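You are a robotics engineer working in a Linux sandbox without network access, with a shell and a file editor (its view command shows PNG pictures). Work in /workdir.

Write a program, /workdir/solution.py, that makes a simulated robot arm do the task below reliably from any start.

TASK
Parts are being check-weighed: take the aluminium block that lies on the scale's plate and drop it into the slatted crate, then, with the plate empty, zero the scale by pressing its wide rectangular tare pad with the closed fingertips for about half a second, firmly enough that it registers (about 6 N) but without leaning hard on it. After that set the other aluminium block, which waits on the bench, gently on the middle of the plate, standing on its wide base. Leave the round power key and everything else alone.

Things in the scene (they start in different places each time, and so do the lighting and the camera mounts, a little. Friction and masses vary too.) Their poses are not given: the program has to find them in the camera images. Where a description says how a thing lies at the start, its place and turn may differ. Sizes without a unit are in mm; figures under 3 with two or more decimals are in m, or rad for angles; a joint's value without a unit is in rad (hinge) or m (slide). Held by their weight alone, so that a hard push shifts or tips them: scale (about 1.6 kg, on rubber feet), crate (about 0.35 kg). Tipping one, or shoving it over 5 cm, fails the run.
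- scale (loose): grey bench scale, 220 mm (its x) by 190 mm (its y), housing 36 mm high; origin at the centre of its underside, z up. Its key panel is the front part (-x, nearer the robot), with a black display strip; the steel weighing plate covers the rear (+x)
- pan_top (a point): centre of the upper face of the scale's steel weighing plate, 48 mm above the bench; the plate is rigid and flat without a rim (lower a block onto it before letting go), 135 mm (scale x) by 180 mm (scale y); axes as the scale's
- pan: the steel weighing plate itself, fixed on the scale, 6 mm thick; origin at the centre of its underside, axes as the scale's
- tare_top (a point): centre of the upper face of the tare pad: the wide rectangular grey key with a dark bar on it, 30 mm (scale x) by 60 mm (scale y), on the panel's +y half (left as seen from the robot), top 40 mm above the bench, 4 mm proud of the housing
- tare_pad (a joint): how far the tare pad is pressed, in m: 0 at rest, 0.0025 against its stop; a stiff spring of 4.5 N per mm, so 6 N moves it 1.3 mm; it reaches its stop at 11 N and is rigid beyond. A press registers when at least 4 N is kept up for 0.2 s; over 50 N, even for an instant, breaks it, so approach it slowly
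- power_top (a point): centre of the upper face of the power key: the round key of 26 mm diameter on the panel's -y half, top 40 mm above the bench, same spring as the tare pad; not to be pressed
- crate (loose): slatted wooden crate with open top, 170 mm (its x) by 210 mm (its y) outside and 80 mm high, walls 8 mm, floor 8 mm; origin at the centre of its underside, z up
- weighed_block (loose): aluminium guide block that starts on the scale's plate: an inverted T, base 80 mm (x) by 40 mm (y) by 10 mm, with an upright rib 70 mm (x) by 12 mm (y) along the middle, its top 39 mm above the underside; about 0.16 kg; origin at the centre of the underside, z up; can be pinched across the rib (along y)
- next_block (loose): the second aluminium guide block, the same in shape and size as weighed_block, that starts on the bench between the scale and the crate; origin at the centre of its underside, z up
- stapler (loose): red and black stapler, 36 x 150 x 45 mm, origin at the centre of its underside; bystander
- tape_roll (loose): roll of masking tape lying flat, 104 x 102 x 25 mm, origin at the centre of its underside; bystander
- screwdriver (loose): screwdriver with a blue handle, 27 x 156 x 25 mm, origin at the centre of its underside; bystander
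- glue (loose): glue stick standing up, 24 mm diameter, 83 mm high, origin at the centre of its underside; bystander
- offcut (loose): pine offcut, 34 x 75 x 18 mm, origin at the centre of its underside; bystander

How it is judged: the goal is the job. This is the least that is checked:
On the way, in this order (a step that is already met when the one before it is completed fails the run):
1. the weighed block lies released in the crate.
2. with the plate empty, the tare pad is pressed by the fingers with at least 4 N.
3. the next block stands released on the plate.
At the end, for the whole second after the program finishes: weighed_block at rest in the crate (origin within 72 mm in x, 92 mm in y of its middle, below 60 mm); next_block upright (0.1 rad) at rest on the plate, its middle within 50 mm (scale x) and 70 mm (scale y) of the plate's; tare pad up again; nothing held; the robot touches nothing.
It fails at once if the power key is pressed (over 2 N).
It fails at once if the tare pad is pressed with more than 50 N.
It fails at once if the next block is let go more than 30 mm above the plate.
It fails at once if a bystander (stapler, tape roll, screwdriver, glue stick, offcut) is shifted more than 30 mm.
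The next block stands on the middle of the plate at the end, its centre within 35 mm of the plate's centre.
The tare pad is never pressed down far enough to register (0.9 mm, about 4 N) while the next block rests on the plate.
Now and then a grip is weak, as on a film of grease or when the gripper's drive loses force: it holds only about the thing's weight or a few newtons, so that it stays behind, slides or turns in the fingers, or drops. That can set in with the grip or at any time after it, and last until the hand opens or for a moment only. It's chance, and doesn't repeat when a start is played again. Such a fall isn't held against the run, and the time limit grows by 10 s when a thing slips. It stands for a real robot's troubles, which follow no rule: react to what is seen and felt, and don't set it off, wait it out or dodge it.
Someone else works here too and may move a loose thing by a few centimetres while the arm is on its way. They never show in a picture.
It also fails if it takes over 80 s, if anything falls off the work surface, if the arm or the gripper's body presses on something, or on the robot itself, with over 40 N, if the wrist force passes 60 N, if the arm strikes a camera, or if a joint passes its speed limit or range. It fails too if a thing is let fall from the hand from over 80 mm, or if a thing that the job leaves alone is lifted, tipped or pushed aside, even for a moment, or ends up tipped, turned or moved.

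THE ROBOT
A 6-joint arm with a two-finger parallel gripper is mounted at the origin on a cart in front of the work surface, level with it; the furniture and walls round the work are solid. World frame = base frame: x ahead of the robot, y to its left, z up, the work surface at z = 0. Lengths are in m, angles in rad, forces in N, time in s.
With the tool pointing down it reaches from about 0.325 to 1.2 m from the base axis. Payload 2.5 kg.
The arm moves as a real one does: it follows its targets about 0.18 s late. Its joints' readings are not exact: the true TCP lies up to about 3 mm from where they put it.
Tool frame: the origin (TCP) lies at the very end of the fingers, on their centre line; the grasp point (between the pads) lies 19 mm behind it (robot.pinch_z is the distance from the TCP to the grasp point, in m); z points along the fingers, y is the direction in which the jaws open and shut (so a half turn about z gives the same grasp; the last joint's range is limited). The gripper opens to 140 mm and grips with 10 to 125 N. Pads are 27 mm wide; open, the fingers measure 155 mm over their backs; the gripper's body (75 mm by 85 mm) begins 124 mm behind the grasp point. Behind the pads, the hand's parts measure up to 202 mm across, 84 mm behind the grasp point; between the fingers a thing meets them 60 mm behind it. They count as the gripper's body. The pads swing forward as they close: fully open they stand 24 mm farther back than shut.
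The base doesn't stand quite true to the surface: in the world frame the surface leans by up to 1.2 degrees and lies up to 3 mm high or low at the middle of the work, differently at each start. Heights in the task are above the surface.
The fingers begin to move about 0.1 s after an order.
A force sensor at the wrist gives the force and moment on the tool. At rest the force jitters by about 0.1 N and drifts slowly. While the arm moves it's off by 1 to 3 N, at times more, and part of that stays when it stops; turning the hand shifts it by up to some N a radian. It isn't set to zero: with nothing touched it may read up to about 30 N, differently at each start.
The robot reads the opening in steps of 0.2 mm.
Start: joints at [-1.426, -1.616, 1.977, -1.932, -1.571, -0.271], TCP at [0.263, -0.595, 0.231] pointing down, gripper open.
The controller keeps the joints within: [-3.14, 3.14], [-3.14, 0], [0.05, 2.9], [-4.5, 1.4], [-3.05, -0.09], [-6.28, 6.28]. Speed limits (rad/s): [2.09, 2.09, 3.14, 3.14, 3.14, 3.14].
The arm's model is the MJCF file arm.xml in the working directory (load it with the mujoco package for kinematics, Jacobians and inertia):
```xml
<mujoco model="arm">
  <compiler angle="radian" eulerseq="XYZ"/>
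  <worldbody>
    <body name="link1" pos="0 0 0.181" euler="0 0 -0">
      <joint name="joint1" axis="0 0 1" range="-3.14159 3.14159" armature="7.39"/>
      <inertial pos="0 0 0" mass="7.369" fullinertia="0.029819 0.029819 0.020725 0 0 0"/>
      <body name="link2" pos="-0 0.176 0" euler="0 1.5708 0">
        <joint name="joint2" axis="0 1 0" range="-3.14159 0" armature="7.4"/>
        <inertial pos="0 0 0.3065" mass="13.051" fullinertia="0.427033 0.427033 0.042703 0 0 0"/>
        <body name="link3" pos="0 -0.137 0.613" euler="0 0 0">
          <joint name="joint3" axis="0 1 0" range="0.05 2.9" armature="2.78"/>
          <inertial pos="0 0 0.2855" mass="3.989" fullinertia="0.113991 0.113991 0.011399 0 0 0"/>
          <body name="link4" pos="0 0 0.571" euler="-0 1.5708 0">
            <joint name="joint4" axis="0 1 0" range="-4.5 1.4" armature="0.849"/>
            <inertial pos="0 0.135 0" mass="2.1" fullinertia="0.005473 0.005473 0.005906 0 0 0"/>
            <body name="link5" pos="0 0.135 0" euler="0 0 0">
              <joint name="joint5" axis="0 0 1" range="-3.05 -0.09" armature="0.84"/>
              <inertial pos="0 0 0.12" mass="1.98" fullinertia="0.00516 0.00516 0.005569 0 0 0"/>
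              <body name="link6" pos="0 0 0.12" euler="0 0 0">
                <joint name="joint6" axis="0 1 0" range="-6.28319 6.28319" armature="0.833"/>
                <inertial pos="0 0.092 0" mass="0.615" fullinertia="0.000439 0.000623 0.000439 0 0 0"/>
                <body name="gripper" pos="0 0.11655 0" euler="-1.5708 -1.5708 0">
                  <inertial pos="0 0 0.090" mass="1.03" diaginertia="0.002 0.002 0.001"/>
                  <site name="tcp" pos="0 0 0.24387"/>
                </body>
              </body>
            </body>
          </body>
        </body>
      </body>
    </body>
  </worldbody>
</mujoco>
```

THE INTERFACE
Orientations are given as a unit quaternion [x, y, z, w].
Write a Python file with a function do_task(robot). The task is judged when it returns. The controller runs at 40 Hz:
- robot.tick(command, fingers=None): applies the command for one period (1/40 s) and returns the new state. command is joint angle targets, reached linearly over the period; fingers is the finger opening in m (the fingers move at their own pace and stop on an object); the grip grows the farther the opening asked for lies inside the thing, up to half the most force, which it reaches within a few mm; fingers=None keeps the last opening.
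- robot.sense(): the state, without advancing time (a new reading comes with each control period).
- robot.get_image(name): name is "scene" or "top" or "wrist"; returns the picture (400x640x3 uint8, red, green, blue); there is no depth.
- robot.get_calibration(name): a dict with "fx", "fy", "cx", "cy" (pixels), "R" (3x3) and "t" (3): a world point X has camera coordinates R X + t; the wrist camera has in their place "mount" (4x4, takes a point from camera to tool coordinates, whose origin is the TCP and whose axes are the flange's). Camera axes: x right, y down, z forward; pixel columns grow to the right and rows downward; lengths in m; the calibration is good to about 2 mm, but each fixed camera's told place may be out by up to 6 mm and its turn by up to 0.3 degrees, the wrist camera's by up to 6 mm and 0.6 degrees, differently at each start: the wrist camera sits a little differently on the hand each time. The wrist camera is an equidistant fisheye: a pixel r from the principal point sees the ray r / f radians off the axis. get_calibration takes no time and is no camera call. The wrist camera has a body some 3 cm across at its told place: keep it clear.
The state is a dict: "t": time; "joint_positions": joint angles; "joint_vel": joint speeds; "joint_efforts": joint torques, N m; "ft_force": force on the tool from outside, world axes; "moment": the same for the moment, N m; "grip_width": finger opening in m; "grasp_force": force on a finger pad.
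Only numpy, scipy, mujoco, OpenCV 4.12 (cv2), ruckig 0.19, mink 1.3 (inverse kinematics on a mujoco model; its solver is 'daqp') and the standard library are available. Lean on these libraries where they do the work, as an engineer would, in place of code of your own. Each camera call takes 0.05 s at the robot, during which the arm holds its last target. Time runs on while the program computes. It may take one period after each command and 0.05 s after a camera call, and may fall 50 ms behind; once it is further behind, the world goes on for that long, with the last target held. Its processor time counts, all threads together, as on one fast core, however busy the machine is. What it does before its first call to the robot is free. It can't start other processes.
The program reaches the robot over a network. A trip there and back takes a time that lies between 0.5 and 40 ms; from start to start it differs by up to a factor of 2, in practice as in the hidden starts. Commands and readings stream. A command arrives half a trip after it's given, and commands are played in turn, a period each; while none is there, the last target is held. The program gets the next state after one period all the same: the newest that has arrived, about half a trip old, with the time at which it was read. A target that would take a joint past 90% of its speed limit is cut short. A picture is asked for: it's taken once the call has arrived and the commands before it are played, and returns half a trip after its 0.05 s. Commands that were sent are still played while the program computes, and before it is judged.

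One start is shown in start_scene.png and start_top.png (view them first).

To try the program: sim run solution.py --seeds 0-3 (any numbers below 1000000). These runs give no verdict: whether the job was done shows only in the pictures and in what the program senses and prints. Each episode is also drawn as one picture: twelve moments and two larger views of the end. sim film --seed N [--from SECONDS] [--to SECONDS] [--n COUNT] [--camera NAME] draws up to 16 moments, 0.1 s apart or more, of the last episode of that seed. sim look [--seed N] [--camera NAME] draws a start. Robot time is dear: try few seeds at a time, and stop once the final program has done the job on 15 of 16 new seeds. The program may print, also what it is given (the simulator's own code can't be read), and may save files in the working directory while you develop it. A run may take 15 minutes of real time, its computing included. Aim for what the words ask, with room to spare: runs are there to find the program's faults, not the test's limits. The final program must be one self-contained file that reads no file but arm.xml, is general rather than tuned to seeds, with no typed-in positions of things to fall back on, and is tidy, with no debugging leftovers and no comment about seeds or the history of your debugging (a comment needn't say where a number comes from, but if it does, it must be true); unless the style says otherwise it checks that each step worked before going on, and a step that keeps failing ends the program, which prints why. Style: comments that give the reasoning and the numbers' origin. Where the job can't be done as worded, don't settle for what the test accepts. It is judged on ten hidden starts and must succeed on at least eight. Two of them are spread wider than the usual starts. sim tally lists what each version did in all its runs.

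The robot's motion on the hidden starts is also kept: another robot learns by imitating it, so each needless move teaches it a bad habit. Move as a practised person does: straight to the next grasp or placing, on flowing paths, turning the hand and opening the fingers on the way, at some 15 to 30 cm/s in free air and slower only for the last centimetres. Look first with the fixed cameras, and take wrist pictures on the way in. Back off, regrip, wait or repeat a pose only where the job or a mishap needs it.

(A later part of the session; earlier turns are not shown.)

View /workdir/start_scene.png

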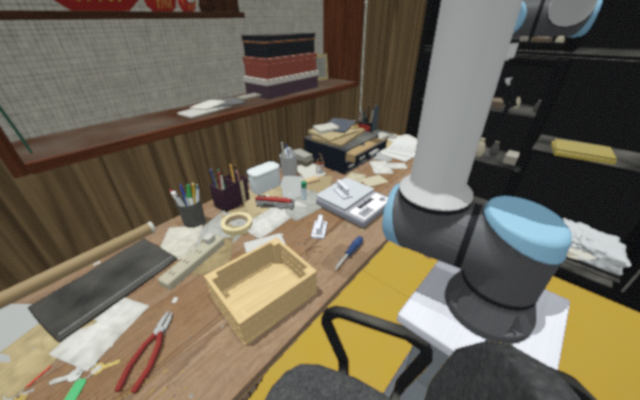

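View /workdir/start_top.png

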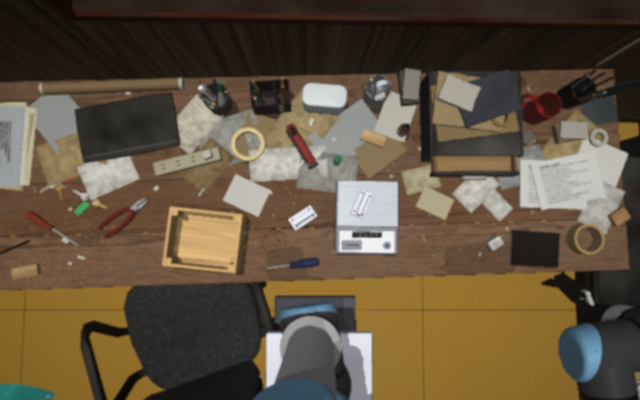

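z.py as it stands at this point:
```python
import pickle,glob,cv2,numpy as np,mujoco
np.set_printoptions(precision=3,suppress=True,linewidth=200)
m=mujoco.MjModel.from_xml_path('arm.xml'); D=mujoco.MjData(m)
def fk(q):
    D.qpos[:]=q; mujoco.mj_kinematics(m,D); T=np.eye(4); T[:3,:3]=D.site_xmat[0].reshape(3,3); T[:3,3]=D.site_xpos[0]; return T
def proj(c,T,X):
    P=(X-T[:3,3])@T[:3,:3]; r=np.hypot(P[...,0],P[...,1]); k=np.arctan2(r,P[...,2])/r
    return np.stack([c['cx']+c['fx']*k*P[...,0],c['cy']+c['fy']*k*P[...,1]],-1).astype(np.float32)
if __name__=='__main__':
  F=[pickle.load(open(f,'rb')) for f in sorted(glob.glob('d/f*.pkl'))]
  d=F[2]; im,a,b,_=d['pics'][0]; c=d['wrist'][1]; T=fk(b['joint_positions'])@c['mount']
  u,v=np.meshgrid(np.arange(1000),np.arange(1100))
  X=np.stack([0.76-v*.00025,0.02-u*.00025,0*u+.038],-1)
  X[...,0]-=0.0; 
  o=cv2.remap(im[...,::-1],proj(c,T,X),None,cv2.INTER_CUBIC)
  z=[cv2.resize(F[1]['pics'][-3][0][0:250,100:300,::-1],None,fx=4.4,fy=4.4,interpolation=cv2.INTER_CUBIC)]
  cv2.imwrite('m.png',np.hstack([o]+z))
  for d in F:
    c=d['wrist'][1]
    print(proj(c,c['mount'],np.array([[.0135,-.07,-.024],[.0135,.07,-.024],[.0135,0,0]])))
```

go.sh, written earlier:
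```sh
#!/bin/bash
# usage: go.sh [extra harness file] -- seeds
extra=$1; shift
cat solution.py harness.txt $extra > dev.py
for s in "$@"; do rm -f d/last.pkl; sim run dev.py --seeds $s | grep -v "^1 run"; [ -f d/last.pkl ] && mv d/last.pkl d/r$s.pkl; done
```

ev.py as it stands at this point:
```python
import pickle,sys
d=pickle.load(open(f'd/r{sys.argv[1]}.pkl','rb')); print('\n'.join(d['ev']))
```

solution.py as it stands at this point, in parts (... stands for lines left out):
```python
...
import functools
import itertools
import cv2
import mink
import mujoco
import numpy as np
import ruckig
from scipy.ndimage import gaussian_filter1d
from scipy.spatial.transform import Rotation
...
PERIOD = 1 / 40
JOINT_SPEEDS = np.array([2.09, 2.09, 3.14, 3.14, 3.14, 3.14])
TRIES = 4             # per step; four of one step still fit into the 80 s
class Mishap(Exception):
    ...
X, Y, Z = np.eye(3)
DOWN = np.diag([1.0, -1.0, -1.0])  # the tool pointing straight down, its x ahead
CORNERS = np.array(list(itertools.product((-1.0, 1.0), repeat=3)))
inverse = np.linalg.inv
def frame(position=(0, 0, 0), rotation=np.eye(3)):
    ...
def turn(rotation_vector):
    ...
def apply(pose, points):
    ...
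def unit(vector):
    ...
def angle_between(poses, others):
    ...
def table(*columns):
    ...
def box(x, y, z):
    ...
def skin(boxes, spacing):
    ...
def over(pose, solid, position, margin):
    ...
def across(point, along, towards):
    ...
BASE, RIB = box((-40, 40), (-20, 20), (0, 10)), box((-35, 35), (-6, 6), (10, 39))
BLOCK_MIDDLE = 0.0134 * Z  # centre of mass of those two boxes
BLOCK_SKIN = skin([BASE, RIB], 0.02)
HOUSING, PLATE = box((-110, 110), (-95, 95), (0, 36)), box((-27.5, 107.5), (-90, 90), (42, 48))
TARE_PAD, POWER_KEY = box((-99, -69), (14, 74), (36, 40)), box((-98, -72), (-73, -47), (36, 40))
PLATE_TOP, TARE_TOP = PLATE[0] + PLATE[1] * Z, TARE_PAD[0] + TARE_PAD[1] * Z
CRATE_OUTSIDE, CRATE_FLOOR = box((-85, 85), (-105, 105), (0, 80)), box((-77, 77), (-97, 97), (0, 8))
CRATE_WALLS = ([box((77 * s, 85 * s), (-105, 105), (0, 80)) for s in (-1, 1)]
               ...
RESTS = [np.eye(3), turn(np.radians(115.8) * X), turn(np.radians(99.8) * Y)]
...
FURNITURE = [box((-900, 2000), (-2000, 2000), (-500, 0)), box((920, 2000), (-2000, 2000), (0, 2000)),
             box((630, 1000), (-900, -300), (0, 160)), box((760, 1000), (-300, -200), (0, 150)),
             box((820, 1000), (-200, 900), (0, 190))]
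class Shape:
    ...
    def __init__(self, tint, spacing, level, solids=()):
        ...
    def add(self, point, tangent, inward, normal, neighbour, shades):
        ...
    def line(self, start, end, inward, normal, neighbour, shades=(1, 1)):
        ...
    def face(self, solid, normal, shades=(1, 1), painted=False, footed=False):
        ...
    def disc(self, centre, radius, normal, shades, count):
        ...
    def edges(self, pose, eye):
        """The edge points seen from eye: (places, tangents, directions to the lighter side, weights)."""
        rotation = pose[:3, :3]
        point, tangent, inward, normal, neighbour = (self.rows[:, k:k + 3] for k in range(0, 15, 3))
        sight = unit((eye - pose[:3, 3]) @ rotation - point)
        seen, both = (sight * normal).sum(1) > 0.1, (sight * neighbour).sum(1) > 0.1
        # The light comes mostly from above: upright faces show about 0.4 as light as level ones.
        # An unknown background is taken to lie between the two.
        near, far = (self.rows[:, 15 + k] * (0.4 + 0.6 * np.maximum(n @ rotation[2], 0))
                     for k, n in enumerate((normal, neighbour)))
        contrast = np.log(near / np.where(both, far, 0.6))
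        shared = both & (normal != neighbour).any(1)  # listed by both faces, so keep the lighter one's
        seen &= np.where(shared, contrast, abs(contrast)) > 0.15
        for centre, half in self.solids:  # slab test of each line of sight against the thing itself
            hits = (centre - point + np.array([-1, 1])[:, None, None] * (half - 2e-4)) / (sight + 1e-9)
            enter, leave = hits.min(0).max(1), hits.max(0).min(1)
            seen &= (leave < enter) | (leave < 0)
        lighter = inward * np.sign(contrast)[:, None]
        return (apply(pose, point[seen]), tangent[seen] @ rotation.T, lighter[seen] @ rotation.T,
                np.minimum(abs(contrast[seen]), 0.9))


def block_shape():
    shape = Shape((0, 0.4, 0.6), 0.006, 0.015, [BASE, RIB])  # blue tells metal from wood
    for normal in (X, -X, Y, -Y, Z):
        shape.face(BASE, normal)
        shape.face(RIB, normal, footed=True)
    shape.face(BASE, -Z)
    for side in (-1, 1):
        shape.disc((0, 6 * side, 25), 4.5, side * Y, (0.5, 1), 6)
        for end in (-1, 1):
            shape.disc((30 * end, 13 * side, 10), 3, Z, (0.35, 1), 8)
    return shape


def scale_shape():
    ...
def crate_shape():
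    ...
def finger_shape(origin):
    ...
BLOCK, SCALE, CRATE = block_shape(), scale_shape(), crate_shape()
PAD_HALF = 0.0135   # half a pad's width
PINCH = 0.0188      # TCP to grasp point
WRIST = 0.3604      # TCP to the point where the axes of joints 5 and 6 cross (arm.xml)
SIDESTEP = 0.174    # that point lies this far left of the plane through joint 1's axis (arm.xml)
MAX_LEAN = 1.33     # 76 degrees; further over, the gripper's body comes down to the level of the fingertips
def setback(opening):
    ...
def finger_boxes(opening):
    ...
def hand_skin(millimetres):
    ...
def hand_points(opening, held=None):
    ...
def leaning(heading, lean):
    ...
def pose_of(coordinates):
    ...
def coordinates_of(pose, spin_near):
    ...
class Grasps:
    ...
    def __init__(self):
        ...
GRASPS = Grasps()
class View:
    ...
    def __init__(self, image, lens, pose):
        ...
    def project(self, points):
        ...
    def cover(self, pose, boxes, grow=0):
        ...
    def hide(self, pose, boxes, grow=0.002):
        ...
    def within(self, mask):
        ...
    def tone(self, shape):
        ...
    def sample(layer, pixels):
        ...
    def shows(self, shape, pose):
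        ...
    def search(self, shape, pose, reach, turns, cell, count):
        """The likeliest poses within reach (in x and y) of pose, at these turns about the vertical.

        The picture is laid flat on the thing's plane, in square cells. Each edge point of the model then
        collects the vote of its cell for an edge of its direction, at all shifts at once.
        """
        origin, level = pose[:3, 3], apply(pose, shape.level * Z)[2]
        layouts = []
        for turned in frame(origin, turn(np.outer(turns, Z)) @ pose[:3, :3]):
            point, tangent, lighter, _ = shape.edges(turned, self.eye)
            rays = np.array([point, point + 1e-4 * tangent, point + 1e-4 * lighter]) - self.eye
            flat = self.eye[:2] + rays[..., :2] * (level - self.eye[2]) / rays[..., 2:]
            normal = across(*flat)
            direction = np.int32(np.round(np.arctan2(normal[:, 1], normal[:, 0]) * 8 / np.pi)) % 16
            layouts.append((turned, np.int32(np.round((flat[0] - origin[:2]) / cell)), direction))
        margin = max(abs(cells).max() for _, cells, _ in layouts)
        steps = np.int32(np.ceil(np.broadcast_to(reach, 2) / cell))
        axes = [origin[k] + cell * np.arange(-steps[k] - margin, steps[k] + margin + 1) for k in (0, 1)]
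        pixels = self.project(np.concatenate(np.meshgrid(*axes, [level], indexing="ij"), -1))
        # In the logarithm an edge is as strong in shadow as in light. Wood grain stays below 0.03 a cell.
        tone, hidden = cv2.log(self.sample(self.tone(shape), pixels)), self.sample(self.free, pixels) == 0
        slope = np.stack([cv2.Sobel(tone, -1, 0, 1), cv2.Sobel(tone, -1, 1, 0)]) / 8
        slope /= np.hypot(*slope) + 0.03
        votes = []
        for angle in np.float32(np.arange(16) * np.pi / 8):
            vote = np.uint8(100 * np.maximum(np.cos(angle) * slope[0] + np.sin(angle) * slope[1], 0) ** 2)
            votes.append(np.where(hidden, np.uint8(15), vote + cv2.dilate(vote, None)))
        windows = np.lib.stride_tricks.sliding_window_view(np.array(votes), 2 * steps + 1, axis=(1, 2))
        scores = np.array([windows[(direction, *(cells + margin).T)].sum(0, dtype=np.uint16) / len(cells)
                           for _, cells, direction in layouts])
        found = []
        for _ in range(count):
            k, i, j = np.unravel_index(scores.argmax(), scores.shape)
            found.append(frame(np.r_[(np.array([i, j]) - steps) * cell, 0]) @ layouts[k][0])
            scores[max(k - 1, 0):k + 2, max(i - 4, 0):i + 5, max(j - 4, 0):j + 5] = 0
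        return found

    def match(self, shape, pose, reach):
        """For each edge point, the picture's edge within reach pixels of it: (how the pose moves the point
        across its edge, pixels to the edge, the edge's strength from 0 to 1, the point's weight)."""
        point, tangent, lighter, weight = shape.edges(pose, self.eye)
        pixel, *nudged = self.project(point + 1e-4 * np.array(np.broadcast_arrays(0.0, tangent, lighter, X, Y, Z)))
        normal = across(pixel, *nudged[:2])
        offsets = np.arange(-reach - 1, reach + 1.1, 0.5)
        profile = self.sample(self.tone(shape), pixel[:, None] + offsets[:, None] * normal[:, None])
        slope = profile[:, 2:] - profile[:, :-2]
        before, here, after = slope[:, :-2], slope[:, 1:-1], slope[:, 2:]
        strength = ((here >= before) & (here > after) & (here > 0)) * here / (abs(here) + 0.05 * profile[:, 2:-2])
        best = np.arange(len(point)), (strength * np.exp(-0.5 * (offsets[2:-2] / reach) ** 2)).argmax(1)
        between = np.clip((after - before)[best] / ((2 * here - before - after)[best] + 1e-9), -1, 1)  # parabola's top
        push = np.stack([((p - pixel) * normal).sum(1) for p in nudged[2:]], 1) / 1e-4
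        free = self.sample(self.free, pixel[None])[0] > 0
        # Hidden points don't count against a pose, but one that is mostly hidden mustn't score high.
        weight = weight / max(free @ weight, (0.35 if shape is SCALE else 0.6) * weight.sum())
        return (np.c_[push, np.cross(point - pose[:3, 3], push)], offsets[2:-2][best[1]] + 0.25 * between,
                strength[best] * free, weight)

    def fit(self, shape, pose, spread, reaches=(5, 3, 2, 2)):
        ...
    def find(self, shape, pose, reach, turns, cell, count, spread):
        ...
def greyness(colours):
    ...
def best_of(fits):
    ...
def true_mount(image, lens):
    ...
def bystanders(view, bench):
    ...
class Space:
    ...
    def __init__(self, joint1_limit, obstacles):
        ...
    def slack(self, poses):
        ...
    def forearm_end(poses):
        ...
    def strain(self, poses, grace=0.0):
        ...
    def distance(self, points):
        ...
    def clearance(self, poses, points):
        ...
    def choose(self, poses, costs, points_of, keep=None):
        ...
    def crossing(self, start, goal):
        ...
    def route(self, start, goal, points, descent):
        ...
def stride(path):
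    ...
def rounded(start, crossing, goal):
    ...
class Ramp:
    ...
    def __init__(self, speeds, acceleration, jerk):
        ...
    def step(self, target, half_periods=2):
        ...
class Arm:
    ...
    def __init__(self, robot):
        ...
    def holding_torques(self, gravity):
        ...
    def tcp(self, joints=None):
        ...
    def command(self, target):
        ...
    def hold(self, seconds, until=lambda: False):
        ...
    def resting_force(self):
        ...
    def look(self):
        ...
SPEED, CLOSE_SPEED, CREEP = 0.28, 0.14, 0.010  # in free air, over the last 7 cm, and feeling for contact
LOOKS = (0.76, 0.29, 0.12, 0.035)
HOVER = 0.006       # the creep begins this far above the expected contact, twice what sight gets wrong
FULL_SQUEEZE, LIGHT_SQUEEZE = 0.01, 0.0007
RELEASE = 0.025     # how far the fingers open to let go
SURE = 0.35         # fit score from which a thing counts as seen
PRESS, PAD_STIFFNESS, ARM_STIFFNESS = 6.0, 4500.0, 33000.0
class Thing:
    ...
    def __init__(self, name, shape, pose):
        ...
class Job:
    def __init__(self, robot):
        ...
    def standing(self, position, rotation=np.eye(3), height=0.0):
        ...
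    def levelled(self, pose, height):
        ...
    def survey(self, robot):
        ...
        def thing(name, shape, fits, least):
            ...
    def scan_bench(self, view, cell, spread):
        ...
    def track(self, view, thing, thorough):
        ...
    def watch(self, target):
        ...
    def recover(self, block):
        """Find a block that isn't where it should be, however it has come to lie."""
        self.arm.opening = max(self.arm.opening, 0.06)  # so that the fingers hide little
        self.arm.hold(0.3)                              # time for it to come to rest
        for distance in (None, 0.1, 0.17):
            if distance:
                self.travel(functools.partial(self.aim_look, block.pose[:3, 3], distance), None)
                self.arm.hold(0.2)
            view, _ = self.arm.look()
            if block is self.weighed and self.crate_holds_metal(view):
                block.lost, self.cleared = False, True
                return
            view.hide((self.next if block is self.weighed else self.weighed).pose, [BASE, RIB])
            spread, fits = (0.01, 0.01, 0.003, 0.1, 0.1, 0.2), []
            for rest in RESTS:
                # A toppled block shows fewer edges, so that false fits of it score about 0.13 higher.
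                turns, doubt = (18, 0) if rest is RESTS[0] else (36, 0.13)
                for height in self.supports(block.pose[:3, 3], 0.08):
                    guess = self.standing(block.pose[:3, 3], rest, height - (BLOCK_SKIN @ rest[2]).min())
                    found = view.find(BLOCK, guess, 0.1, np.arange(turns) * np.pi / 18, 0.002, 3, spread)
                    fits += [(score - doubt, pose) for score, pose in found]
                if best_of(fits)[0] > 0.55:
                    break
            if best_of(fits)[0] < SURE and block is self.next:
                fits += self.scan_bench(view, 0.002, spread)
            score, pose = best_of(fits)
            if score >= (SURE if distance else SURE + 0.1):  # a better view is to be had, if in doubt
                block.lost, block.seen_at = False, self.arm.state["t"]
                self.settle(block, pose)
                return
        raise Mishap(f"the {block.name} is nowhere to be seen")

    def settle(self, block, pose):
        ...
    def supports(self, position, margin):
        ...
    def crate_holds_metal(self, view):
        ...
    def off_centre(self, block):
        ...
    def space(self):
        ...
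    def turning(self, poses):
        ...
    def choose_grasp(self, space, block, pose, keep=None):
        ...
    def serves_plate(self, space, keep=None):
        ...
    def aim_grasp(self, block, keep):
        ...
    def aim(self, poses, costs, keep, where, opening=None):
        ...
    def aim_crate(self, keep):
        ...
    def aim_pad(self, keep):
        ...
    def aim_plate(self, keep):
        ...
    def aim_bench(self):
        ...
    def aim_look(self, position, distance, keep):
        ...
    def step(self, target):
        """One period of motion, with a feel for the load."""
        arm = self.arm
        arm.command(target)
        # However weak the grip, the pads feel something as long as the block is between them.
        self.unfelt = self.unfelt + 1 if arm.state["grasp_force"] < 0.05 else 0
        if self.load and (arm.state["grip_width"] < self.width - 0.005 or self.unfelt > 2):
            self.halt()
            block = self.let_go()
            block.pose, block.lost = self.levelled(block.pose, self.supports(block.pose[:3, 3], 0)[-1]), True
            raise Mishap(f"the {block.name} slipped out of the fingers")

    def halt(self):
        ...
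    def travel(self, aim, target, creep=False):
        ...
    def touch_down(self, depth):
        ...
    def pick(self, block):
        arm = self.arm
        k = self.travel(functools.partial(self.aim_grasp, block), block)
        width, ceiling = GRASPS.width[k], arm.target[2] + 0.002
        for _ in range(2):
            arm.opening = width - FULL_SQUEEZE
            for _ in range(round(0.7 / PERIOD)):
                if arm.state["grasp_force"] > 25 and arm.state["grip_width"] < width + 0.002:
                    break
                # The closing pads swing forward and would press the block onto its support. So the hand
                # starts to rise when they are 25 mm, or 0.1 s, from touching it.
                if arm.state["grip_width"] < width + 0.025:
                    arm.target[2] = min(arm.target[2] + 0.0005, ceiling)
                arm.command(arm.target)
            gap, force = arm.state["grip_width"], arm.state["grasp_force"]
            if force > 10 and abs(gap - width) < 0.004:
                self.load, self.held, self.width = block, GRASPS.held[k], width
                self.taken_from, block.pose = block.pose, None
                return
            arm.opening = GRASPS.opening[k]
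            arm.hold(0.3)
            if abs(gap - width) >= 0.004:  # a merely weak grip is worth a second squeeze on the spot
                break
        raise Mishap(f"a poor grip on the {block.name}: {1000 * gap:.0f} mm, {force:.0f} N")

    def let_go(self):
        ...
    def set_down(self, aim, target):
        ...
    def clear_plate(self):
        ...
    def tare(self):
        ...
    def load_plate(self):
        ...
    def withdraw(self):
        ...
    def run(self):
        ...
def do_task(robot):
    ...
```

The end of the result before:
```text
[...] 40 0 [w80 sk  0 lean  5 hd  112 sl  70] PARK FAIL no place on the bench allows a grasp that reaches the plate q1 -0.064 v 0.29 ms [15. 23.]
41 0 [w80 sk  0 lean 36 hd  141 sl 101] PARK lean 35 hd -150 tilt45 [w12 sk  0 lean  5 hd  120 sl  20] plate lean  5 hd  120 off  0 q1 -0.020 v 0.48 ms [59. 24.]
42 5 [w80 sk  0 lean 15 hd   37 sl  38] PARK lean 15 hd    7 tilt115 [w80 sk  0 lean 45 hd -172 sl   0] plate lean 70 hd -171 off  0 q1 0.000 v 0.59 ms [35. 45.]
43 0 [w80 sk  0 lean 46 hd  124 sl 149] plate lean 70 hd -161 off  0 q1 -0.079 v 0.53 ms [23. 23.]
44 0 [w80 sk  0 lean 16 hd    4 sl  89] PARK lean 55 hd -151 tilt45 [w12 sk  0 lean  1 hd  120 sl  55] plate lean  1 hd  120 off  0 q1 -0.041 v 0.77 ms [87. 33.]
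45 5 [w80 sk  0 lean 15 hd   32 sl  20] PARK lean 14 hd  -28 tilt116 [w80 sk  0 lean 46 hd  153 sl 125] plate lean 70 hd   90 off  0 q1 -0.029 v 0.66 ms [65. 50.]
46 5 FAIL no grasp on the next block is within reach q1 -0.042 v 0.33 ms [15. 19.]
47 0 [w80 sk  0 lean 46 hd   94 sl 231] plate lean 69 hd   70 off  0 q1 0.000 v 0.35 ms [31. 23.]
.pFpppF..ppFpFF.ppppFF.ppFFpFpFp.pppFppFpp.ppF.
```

```bash
cd /workdir && ./go.sh f4.txt 16; python3 ev.py 16 | grep -v "track scale\|track crate\|watch" | tail -32
```

```text
seed 16: stopped at 18.97 s: the program stopped with an error, or used up its computing time (18.97 s, 0.15 s of it while the program computed)
  peaks (forces smoothed over 0.04 s; joint_speed as a share of its limit): {'wrist_N': 13.99, 'joint_speed': 0.67}; upsets: ['crate was moved 20 mm at 5.3 s']
  printed:
    Traceback (most recent call last):
      File "/workdir/dev.py", line 1262, in do_task
        _do(spy); AFTER(spy)
        ~~~^^^^^
      File "/workdir/dev.py", line 1206, in do_task
        job.run()
        ~~~~~~~^^
      File "/workdir/dev.py", line 1195, in run
        step()
        ~~~~^^
      File "/workdir/dev.py", line 1163, in load_plate
        self.recover(block)
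        ~~~~~~~~~~~~^^^^^^^
      File "/workdir/dev.py", line 1233, in g
        t=time.process_time(); n=len(SC); r=f(j,*a,**k); after(j,a,r,time.process_time()-t,SC[n:]); return r
                                            ~^^^^^^^^^^
      File "/workdir/dev.py", line 843, in recover
        found = view.find(BLOCK, guess, 0.1, np.arange(turns) * np.pi / 18, 0.002, 3, spread)
      File "/workdir/dev.py", line 457, in find
        return [self.fit(shape, guess, spread) for guess in self.search(shape, pose, reach, turns, cell, count)]
                                                            ~~~~~~~~~~~^^^^^^^^^^^^^^^^^^^^^^^^^^^^^^^^^^^^^^^^
      File "/workdir/dev.py", line 393, in search
        margin = max(abs(cells).max() for _, cells, _ in layouts)
      File "/workdir/dev.py", line 393, in <genexpr>
        margin = max(abs(cells).max() for _, cells, _ in layouts)
                     ~~~~~~~~~~~~~~^^
    ValueError: zero-size array to reduction operation maximum which has no identity
    loading the plate, at 18.6 s: INJECTED topple
seed 16 drawn, picture: /workdir/pics/film_31_16.png
0.00 up [0.037 0.622] limit -0.246 tipshift [-3.308 -1.797  0.673] 0.85
0.00 top scale [ 512.4 -267.8   -0. ] yaw -13 tilt 1
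0.00 top crate [472.8 254.2  -0. ] yaw -14 tilt 1
0.00 top weighed block [ 556.3 -311.9   48. ] yaw 38 tilt 1
0.00 top next block [498.7 -34.5   1.5] yaw 21 tilt 1
      route L=0.61 top=0.231 8ms
1.69    track weighed block [0.66] 0.66 [ 560.2 -305.7   55.2] yaw 38 tilt 1 12ms
2.28    track weighed block [0.6, 0.6, 0.3] 0.6 [ 560.1 -306.    55.7] yaw 38 tilt 1 52ms
2.58    track weighed block [0.66] 0.66 [ 559.6 -306.5   55.8] yaw 38 tilt 1 12ms
2.58    track next block [0.76] 0.76 [502.7 -30.8   5. ] yaw 20 tilt 1 8ms
3.12 ARRIVED 679 [ 559.6 -306.3   70.9] yaw 38 tilt 1 slack 331
3.42 PICKED 0.009064 63.25377345085144
      route L=0.67 top=0.159 20ms
4.89    track next block [0.72] 0.72 [501.9 -30.5   5. ] yaw 20 tilt 1 8ms
6.97 ARRIVED 462 [488.4 218.7  57.1] yaw 60 tilt 30 slack 16
7.24 METAL 3774
      route L=0.57 top=0.137 28ms
9.11    track next block [0.78] 0.78 [502.3 -31.1   5. ] yaw 20 tilt 1 12ms
9.43    track next block [0.65] 0.65 [502.2 -30.5   5.7] yaw 20 tilt 1 8ms
9.97 ARRIVED 16 [ 443.3 -202.5   53.8] yaw 30 tilt 0 slack 262
10.90 TOUCH mm above expected -1.3
      route L=0.45 top=0.092 4ms
12.24    track next block [0.69] 0.69 [502.  -30.7   5.7] yaw 20 tilt 1 12ms
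12.83    track next block [0.63] 0.63 [502.3 -32.    5.8] yaw 20 tilt 1 8ms
13.12    track next block [0.69] 0.69 [502.6 -32.4   5.8] yaw 20 tilt 1 12ms
13.68 ARRIVED 2963 [496.5 -15.4  28. ] yaw 110 tilt 49 slack 294
13.97 PICKED 0.06695 62.09028387442231
      route L=0.65 top=0.084 12ms
17.02 ARRIVED 208 [522.7 -16.8  20.7] yaw -120 tilt 49 slack 326
```

```bash
cd /workdir && python3 - <<'E'
s=open('solution.py').read()
def rep(a,b,n=1):
    global s
    assert s.count(a)==n,(a,s.count(a))
    s=s.replace(a,b)
rep("    shape.face(BASE, -Z)\n","    shape.face(BASE, -Z, (1.6, 1))  # a toppled block's underside stands out light against the bench\n")
rep('''        lighter = inward * np.sign(contrast)[:, None]
''','''        seen[0] |= not seen.any()  # never an empty set
        lighter = inward * np.sign(contrast)[:, None]
''')
rep('''one that is mostly hidden mustn't score high.
        weight = weight / max(free @ weight, (0.35 if shape is SCALE else 0.6) * weight.sum())''','''one that shows little mustn't score high.
        weight = weight / max(free @ weight, (0.35 if shape is SCALE else 0.6) * weight.sum(), 5)''')
open('solution.py','w').write(s)
E
cat > rc.py <<'E'
import pickle,sys,cv2,numpy as np,time
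from solution import *
from z import fk
d=pickle.load(open(f'd/r{sys.argv[1]}.pkl','rb')); k=int(sys.argv[2]); n,im,a,b,_=d['pics'][k]
T=fk(b['joint_positions']); v=View(im,d['cal_wrist'],T@d['mount']); v.hide(T,finger_boxes(b['grip_width'])+ [box((-18, 18), (-60, 60), (-190, -148))])
c=np.array([float(x) for x in sys.argv[3:6]]); out=[]
for rest in RESTS:
    t=time.time(); g=frame(c-(BLOCK_SKIN@rest[2]).min()*Z,rest)
    f=v.find(BLOCK,g,.1,np.arange(18 if rest is RESTS[0] else 36)*np.pi/18,.002,3,(0.01, 0.01, 0.003, 0.1, 0.1, 0.2))
    s,p=best_of(f); print([round(x[0],2) for x in f],p.round(3)[:3],time.time()-t)
    o=cv2.resize(im[70:370,160:460,::-1],None,fx=2,fy=2,interpolation=cv2.INTER_CUBIC)
    for q in (v.project(BLOCK.edges(p,v.eye)[0])-(160,70)+.5)*2-.5: cv2.circle(o,tuple(np.int32(np.round(q))),1,(0,0,255),-1)
    out.append(o)
cv2.imwrite('m.png',np.hstack(out))
E
python3 rc.py 16 -1 .54 -.04 .005
```

View /workdir/m.png

```text
[np.float64(0.4), np.float64(0.38), np.float64(0.2)] [[-0.873 -0.487 -0.001  0.527]
 [ 0.487 -0.873 -0.024 -0.021]
 [ 0.011 -0.022  1.     0.004]] 0.0491938591003418
[np.float64(0.57), np.float64(0.56), np.float64(0.54)] [[-0.862  0.23   0.452  0.517]
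 [ 0.507  0.38   0.774 -0.022]
 [ 0.007  0.896 -0.444  0.029]] 0.05908560752868652
[np.float64(0.06), np.float64(0.06), np.float64(0.07)] [[ 0.076  0.934 -0.35   0.44 ]
 [ 0.186 -0.358 -0.915 -0.096]
 [-0.98   0.004 -0.201  0.046]] 0.06493782997131348
```

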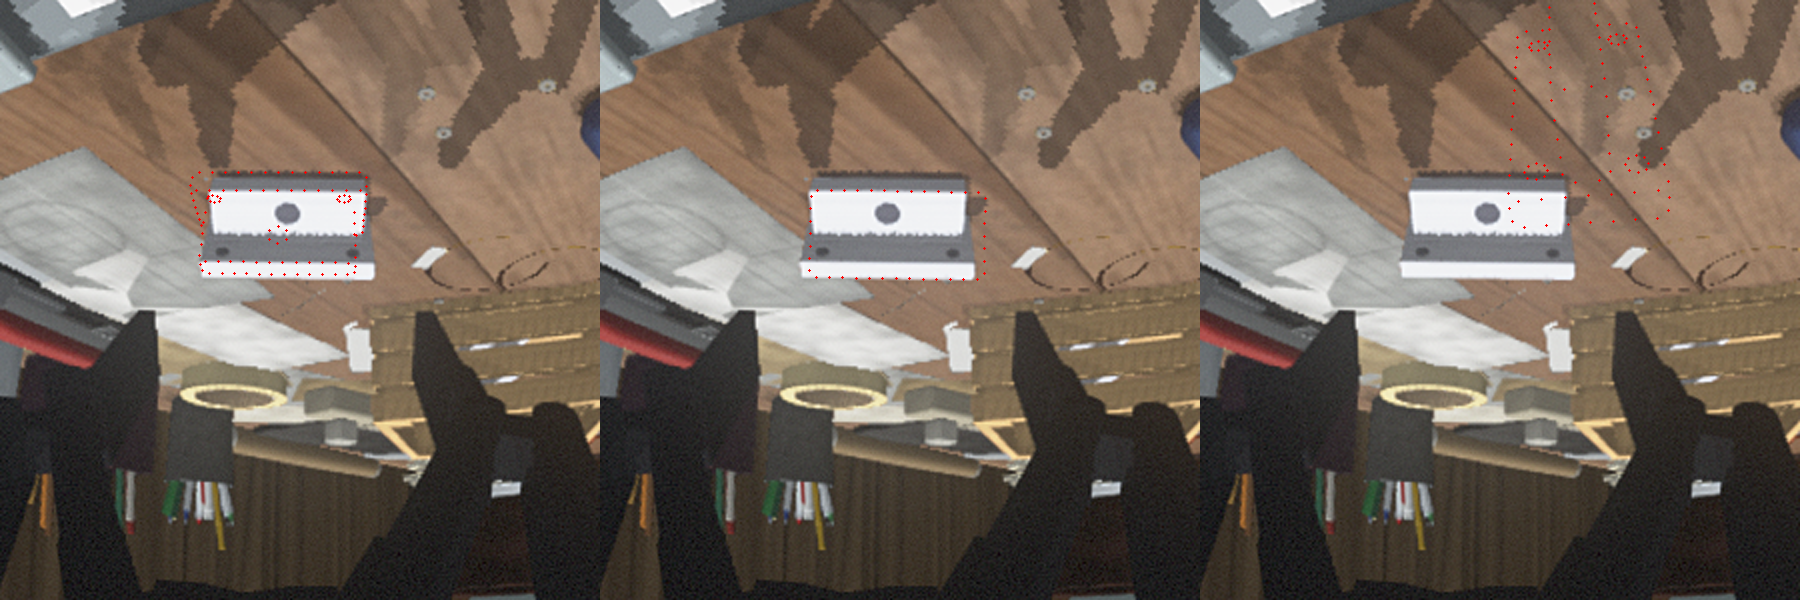

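```bash
cd /workdir && cat fp.py; python3 - <<'E'
from solution import *
for R in RESTS:
    for el in (30,45,60,75,90):
        w=[BLOCK.edges(frame((0,0,0),R),.3*np.array([np.cos(a)*np.cos(np.radians(el)),np.sin(a)*np.cos(np.radians(el)),np.sin(np.radians(el))]))[3] for a in np.arange(12)*np.pi/6]
        print(el,[f"{len(x)}/{x.sum():.0f}" for x in w])
for S in (SCALE,CRATE): print(S.edges(frame(),np.array([-.1,0,.3]))[3].sum())
E
```

```text
import pickle,sys,numpy as np,cv2
from solution import *
from z import fk
np.set_printoptions(precision=2,suppress=True,linewidth=200)
rng=np.random.default_rng(0); sp=(.01,.01,.001,.002,.002,.2)
for seed,t in ((3,1.8),(20,1.9),(8,6.4)):
    d=pickle.load(open(f'd/r{seed}.pkl','rb')); s=min((x[2] for x in d['ticks']),key=lambda s:abs(s['t']-t)); print('upset at',fk(s['joint_positions'])[:3,3]-d['init'][1][:3,3])
res={'bench':[],'plate':[],'rest':[],'true':[],'truerest':[]}
for seed in sys.argv[1:]:
    d=pickle.load(open(f'd/r{seed}.pkl','rb'))
    for k,things,held in d['views']:
        n,im,a,b,_=d['pics'][k]; T=fk(b['joint_positions']-.05*(b['joint_positions']-a['joint_positions'])/(b['t']-a['t']))
        v=View(im,d['cal_wrist'],T@d['mount']); v.hide(T,finger_boxes(b['grip_width'])+[box((-18,18),(-60,60),(-190,-148))])
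        if held is not None: v.hide(T@held,[BASE,RIB])
        th=dict(things); g=lambda p:v.greyness(apply(p,BLOCK_SKIN*.7))
        for nm in ('weighed block','next block'):
            p=th[nm]
            if p is not None and v.shows(BLOCK,p)>.5 and np.linalg.norm(p[:3,3]-T[:3,3])<.3:
                s,q=v.fit(BLOCK,p,sp)
                if s>.33:
                    res['true'].append((s,g(q).mean(),seed,k))
                    for rest in RESTS[1:]:
                        s,q=best_of(v.find(BLOCK,frame(p[:3,3]-(BLOCK_SKIN@rest[2]).min()*Z,rest),.04,np.arange(36)*np.pi/18,.002,2,(.01,.01,.003,.1,.1,.2))); res['truerest'].append((s,g(q).mean(),seed,k))
        for nm in ('weighed block','next block'):
            if th[nm] is not None: v.hide(th[nm],[BASE,RIB],.01)
        for key,p in (('plate',th['scale']@frame(PLATE_TOP)),('bench',frame(T[:3,3]*(1,1,0)+rng.uniform(-.1,.1,3)*(1,1,0))),('bench',frame((.68,T[1,3]+.05,0))),('rest',frame(T[:3,3]*(1,1,0)+.025*Z,RESTS[1+k%2]))):
            if v.shows(BLOCK,p)>.4 and np.linalg.norm(p[:3,3]-T[:3,3])<.35:
                s,q=best_of(v.find(BLOCK,p,.06,np.arange(18)*np.pi/(9 if key=='rest' else 18),.002,2,sp if key!='rest' else (.01,.01,.003,.1,.1,.2))); res[key].append((s,g(q).mean(),seed,k))
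for k,r in res.items():
    r=sorted(r,reverse=k!='true'); print(k,len(r),[(round(float(a),2),round(float(b),2),c,e) for a,b,c,e in r[:10]],'min grey',min(x[1] for x in r))
30 ['118/74', '119/81', '112/75', '104/67', '112/75', '119/81', '118/74', '119/81', '112/75', '104/67', '112/75', '119/81']
45 ['118/74', '118/80', '112/75', '104/67', '112/75', '118/80', '118/74', '118/80', '112/75', '104/67', '112/75', '118/80']
60 ['118/74', '128/85', '112/75', '104/67', '112/75', '128/85', '118/74', '128/85', '112/75', '104/67', '112/75', '128/85']
75 ['118/74', '109/72', '120/78', '119/76', '120/78', '109/72', '118/74', '109/72', '120/78', '119/76', '120/78', '109/72']
90 ['100/64', '100/64', '100/64', '100/64', '100/64', '100/64', '100/64', '100/64', '100/64', '100/64', '100/64', '100/64']
30 ['99/52', '80/42', '57/32', '40/23', '57/32', '80/42', '99/52', '113/74', '122/81', '116/74', '122/81', '113/74']
45 ['100/53', '89/46', '72/38', '57/28', '72/38', '89/46', '100/53', '81/40', '120/79', '116/74', '120/79', '81/40']
60 ['98/52', '92/48', '81/41', '71/34', '81/41', '92/48', '98/52', '101/53', '81/40', '70/33', '81/40', '101/53']
75 ['97/51', '85/43', '80/39', '78/38', '80/39', '85/43', '97/51', '88/44', '83/41', '83/41', '83/41', '88/44']
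90 ['83/41', '83/41', '83/41', '83/41', '83/41', '83/41', '83/41', '83/41', '83/41', '83/41', '83/41', '83/41']
30 ['120/72', '100/63', '97/61', '81/40', '94/47', '73/36', '55/22', '73/36', '94/47', '81/40', '97/61', '100/63']
45 ['120/72', '104/66', '95/61', '100/51', '96/48', '78/39', '59/24', '78/39', '96/48', '100/51', '95/61', '104/66']
60 ['120/72', '107/67', '95/46', '100/51', '95/48', '81/41', '61/25', '81/41', '95/48', '100/51', '95/46', '107/67']
75 ['32/16', '60/31', '80/40', '99/50', '92/46', '71/31', '63/26', '71/31', '92/46', '99/50', '80/40', '60/31']
90 ['63/26', '63/26', '63/26', '63/26', '63/26', '63/26', '63/26', '63/26', '63/26', '63/26', '63/26', '63/26']
107.50576316530355
103.23412110932293
```

```bash
cd /workdir && python3 - <<'E'
s=open('solution.py').read()
def rep(a,b,n=1):
    global s
    assert s.count(a)==n,(a,s.count(a))
    s=s.replace(a,b)
rep('''one that shows little mustn't score high.
        weight = weight / max(free @ weight, (0.35 if shape is SCALE else 0.6) * weight.sum(), 5)''','''one that shows little mustn't score high.
        # An upright block's weights add up to about 75.
        weight = weight / max(free @ weight, (0.35 if shape is SCALE else 0.6) * max(weight.sum(), 75))''')
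rep('''        scores = np.array([windows[(direction, *(cells + margin).T)].sum(0, dtype=np.uint16) / len(cells)
''','''        few = 0.75 * max(len(cells) for _, cells, _ in layouts)  # few edges are easily matched by chance
        scores = np.array([windows[(direction, *(cells + margin).T)].sum(0, dtype=np.uint16) / max(len(cells), few)
''')
open('solution.py','w').write(s)
s=open('fp.py').read()
rep("g=lambda p:v.greyness(apply(p,BLOCK_SKIN*.7))","g=lambda p:np.ones(1)")
a=s.index("for seed,t in"); b=s.index("res={"); s=s[:a]+s[b:]
open('fp.py','w').write(s)
E
python3 rc.py 16 -1 .54 -.04 .005; python3 fp.py 8 20 14 22 1 9 39 6 18 2 7
```

View /workdir/m.png

```text
[np.float64(0.4), np.float64(0.38), np.float64(0.2)] [[-0.873 -0.487 -0.001  0.527]
 [ 0.487 -0.873 -0.024 -0.021]
 [ 0.011 -0.022  1.     0.004]] 0.04417300224304199
[np.float64(0.54), np.float64(0.35), np.float64(0.27)] [[ 0.865 -0.204 -0.458  0.531]
 [-0.501 -0.364 -0.785 -0.006]
 [-0.007  0.909 -0.418  0.027]] 0.056793212890625
[np.float64(0.06), np.float64(0.06), np.float64(0.07)] [[ 0.076  0.934 -0.35   0.44 ]
 [ 0.186 -0.358 -0.915 -0.096]
 [-0.98   0.004 -0.201  0.046]] 0.05952906608581543
bench 256 [(0.33, 1.0, '2', 12), (0.33, 1.0, '7', 3), (0.32, 1.0, '14', 5), (0.31, 1.0, '39', 18), (0.3, 1.0, '2', 12), (0.3, 1.0, '22', 10), (0.3, 1.0, '2', 5), (0.3, 1.0, '22', 5), (0.29, 1.0, '39', 8), (0.28, 1.0, '22', 19)] min grey 1.0
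plate 106 [(0.26, 1.0, '6', 9), (0.26, 1.0, '1', 17), (0.25, 1.0, '22', 9), (0.24, 1.0, '18', 4), (0.23, 1.0, '22', 13), (0.23, 1.0, '8', 11), (0.22, 1.0, '9', 10), (0.22, 1.0, '6', 13), (0.22, 1.0, '20', 8), (0.21, 1.0, '22', 19)] min grey 1.0
rest 82 [(0.34, 1.0, '39', 13), (0.34, 1.0, '7', 11), (0.33, 1.0, '7', 3), (0.32, 1.0, '8', 13), (0.32, 1.0, '7', 15), (0.32, 1.0, '2', 10), (0.28, 1.0, '8', 14), (0.28, 1.0, '18', 14), (0.28, 1.0, '22', 14), (0.28, 1.0, '9', 5)] min grey 1.0
true 102 [(0.38, 1.0, '20', 6), (0.42, 1.0, '20', 5), (0.45, 1.0, '20', 4), (0.46, 1.0, '20', 22), (0.46, 1.0, '14', 17), (0.5, 1.0, '18', 9), (0.51, 1.0, '2', 6), (0.52, 1.0, '1', 8), (0.54, 1.0, '14', 18), (0.56, 1.0, '6', 3)] min grey 1.0
truerest 204 [(0.45, 1.0, '20', 3), (0.42, 1.0, '22', 13), (0.42, 1.0, '14', 5), (0.41, 1.0, '6', 12), (0.4, 1.0, '22', 10), (0.4, 1.0, '7', 5), (0.4, 1.0, '9', 7), (0.4, 1.0, '20', 9), (0.4, 1.0, '39', 17), (0.39, 1.0, '18', 9)] min grey 1.0
```

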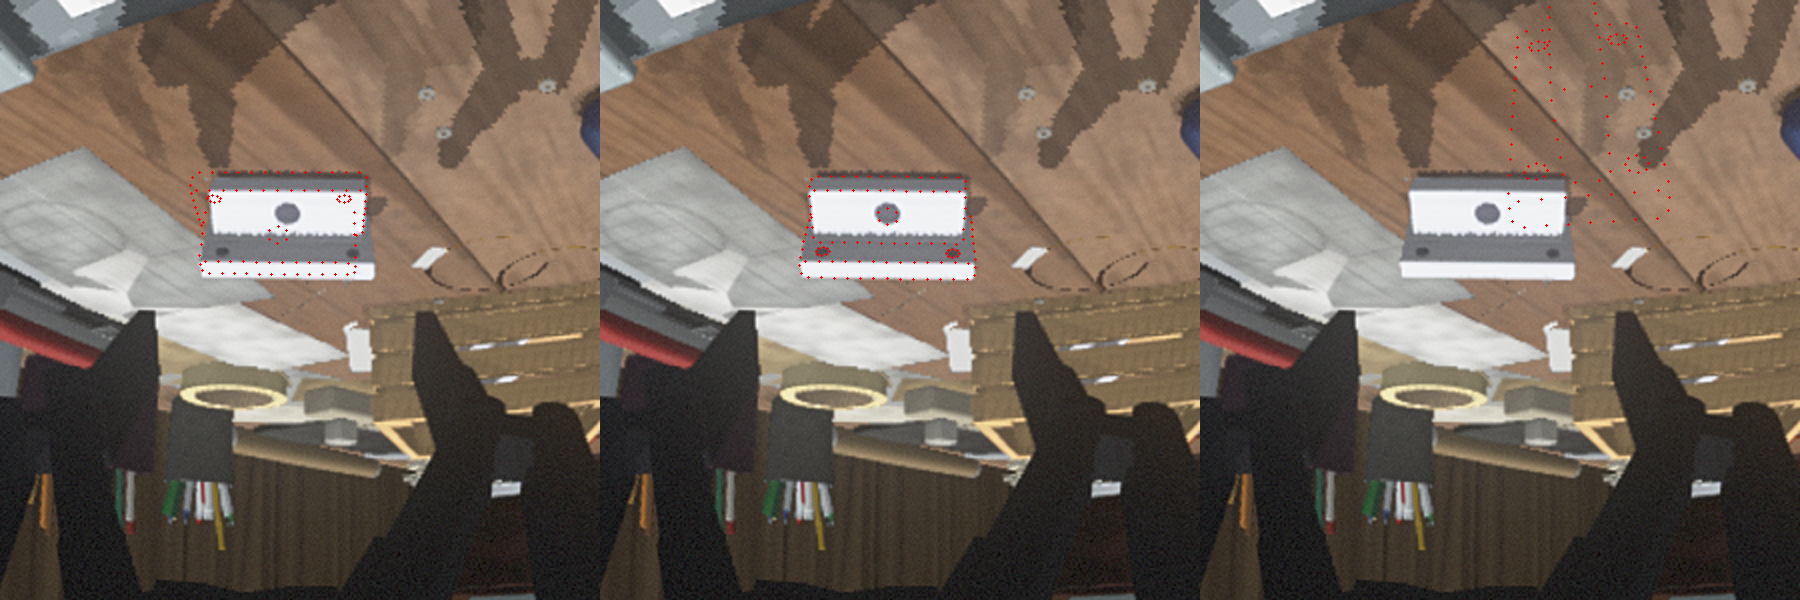

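```bash
cd /workdir && python3 - <<'E'
s=open('solution.py').read()
def rep(a,b,n=1):
    global s
    assert s.count(a)==n,(a,s.count(a))
    s=s.replace(a,b)
rep('''                # A toppled block shows fewer edges, so that false fits of it score about 0.13 higher.
                turns, doubt = (18, 0) if rest is RESTS[0] else (36, 0.13)
''','''                # An upright block repeats after half a turn, and is the likelier: its weight is in its base.
                turns, doubt = (18, 0) if rest is RESTS[0] else (36, 0.04)
''')
open('solution.py','w').write(s)
E
./go.sh f4.txt 16; python3 ev.py 16 | grep -v "track scale\|track crate\|watch" | tail -28
```

```text
seed 16: ran (25.09 s, 0.26 s of it while the program computed)
  peaks (forces smoothed over 0.04 s; joint_speed as a share of its limit): {'wrist_N': 13.97, 'joint_speed': 0.67}; upsets: ['crate was moved 20 mm at 5.3 s']
  printed:
    loading the plate, at 18.6 s: INJECTED topple
    loading the plate, at 20.5 s: a poor grip on the next block: 75 mm, 64 N
    loading the plate, at 22.1 s: a poor grip on the next block: 76 mm, 63 N
    loading the plate, at 23.8 s: a poor grip on the next block: 75 mm, 63 N
    gave up: loading the plate failed 4 times
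seed 16 drawn, picture: /workdir/pics/film_32_16.png
3.43 PICKED 0.009064 63.27839970588684
      route L=0.67 top=0.159 20ms
4.90    track next block [0.72] 0.72 [502.  -30.6   5. ] yaw 20 tilt 1 8ms
6.98 ARRIVED 462 [488.4 218.7  57.1] yaw 60 tilt 30 slack 16
7.25 METAL 3764
      route L=0.57 top=0.137 20ms
9.14    track next block [0.75] 0.75 [502.4 -31.    4.9] yaw 20 tilt 1 12ms
9.43    track next block [0.65] 0.65 [502.2 -30.4   5.7] yaw 20 tilt 1 12ms
9.96 ARRIVED 16 [ 443.4 -202.4   53.7] yaw 30 tilt 0 slack 262
10.88 TOUCH mm above expected -1.3
      route L=0.45 top=0.092 4ms
12.20    track next block [0.69] 0.69 [502.  -30.7   5.7] yaw 20 tilt 1 8ms
12.79    track next block [0.62] 0.62 [502.4 -31.9   5.8] yaw 20 tilt 1 7ms
13.08    track next block [0.7] 0.7 [502.6 -32.4   5.7] yaw 20 tilt 1 8ms
13.63 ARRIVED 2963 [496.5 -15.4  28. ] yaw 110 tilt 49 slack 294
13.93 PICKED 0.06695 62.093177642673254
      route L=0.65 top=0.084 12ms
16.98 ARRIVED 208 [522.7 -16.7  20.7] yaw -120 tilt 49 slack 326
18.93 RECOVERED [0.54, 0.4, 0.37, 0.32, 0.31, 0.26, 0.08, 0.07] [530.6  -6.6  27.1] yaw -30 tilt 65 254ms
      route L=0.07 top=0.084 4ms
19.17    track next block [0.54, 0.54, 0.26] 0.54 [530.6  -6.7  27.1] yaw -30 tilt 65 36ms
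19.89 ARRIVED 3152 [524.3 -17.5  21.9] yaw -120 tilt 45 slack 307
      route L=0.10 top=0.069 4ms
20.98    track next block [0.56, 0.56, 0.27] 0.56 [530.8  -6.6  27.2] yaw -30 tilt 65 44ms
21.53 ARRIVED 3152 [524.4 -17.4  22. ] yaw -120 tilt 45 slack 307
      route L=0.10 top=0.069 4ms
22.62    track next block [0.57, 0.57, 0.25] 0.57 [530.4  -7.5  27.3] yaw -30 tilt 65 40ms
23.18 ARRIVED 3152 [524.1 -18.3  22.1] yaw -120 tilt 45 slack 308
```

```bash
cd /workdir && python3 - <<'E'
s=open('solution.py').read()
def rep(a,b,n=1):
    global s
    assert s.count(a)==n,(a,s.count(a))
    s=s.replace(a,b)
rep('''            if force > 10 and abs(gap - width) < 0.004:
''','''            fits = -0.006 < gap - width < 0.003  # at full force the pads give by 3 to 5 mm
            if force > 10 and fits:
''')
rep("            if abs(gap - width) >= 0.004:  #","            if not fits:  #")
rep('''arm.state["grip_width"] < self.width - 0.005 or''','''arm.state["grip_width"] < self.width - 0.007 or''')
open('solution.py','w').write(s)
E
./go.sh f4.txt 16; python3 ev.py 16 | grep -v "track scale\|track crate\|watch" | tail -18
```

```text
seed 16: ran (27.65 s, 0.2 s of it while the program computed)
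  peaks (forces smoothed over 0.04 s; joint_speed as a share of its limit): {'wrist_N': 13.99, 'joint_speed': 0.67}; upsets: ['crate was moved 20 mm at 5.3 s']
  printed:
    loading the plate, at 18.6 s: INJECTED topple
    done: the next block stands 2 mm from the plate's middle
seed 16 drawn, picture: /workdir/pics/film_33_16.png
10.90 TOUCH mm above expected -1.3
      route L=0.45 top=0.092 8ms
12.24    track next block [0.69] 0.69 [502.  -30.7   5.7] yaw 20 tilt 1 12ms
12.83    track next block [0.63] 0.63 [502.3 -32.    5.8] yaw 20 tilt 1 12ms
13.12    track next block [0.69] 0.69 [502.6 -32.4   5.8] yaw 20 tilt 1 12ms
13.68 ARRIVED 2963 [496.5 -15.4  28. ] yaw 110 tilt 49 slack 294
13.97 PICKED 0.06695 62.09028387442231
      route L=0.65 top=0.084 12ms
17.02 ARRIVED 208 [522.7 -16.8  20.7] yaw -120 tilt 49 slack 326
18.97 RECOVERED [0.54, 0.4, 0.37, 0.33, 0.31, 0.3, 0.09, 0.08] [530.6  -6.7  27.1] yaw -30 tilt 66 212ms
      route L=0.07 top=0.084 4ms
19.16    track next block [0.55, 0.55, 0.24] 0.55 [530.7  -6.7  27.1] yaw -30 tilt 66 60ms
19.88 ARRIVED 3152 [524.4 -17.5  21.9] yaw -120 tilt 44 slack 307
20.18 PICKED 0.07518999999999999 63.87128472656059
      route L=1.03 top=0.138 47ms
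24.52 ARRIVED 126 [ 554.4 -272.9   75.9] yaw 17 tilt 70 slack 467
25.30 TOUCH mm above expected 0.2
26.34    track next block [0.6] 0.6 [ 552.9 -273.7   55.9] yaw 106 tilt 1 12ms
```

View /workdir/pics/film_33_16.png

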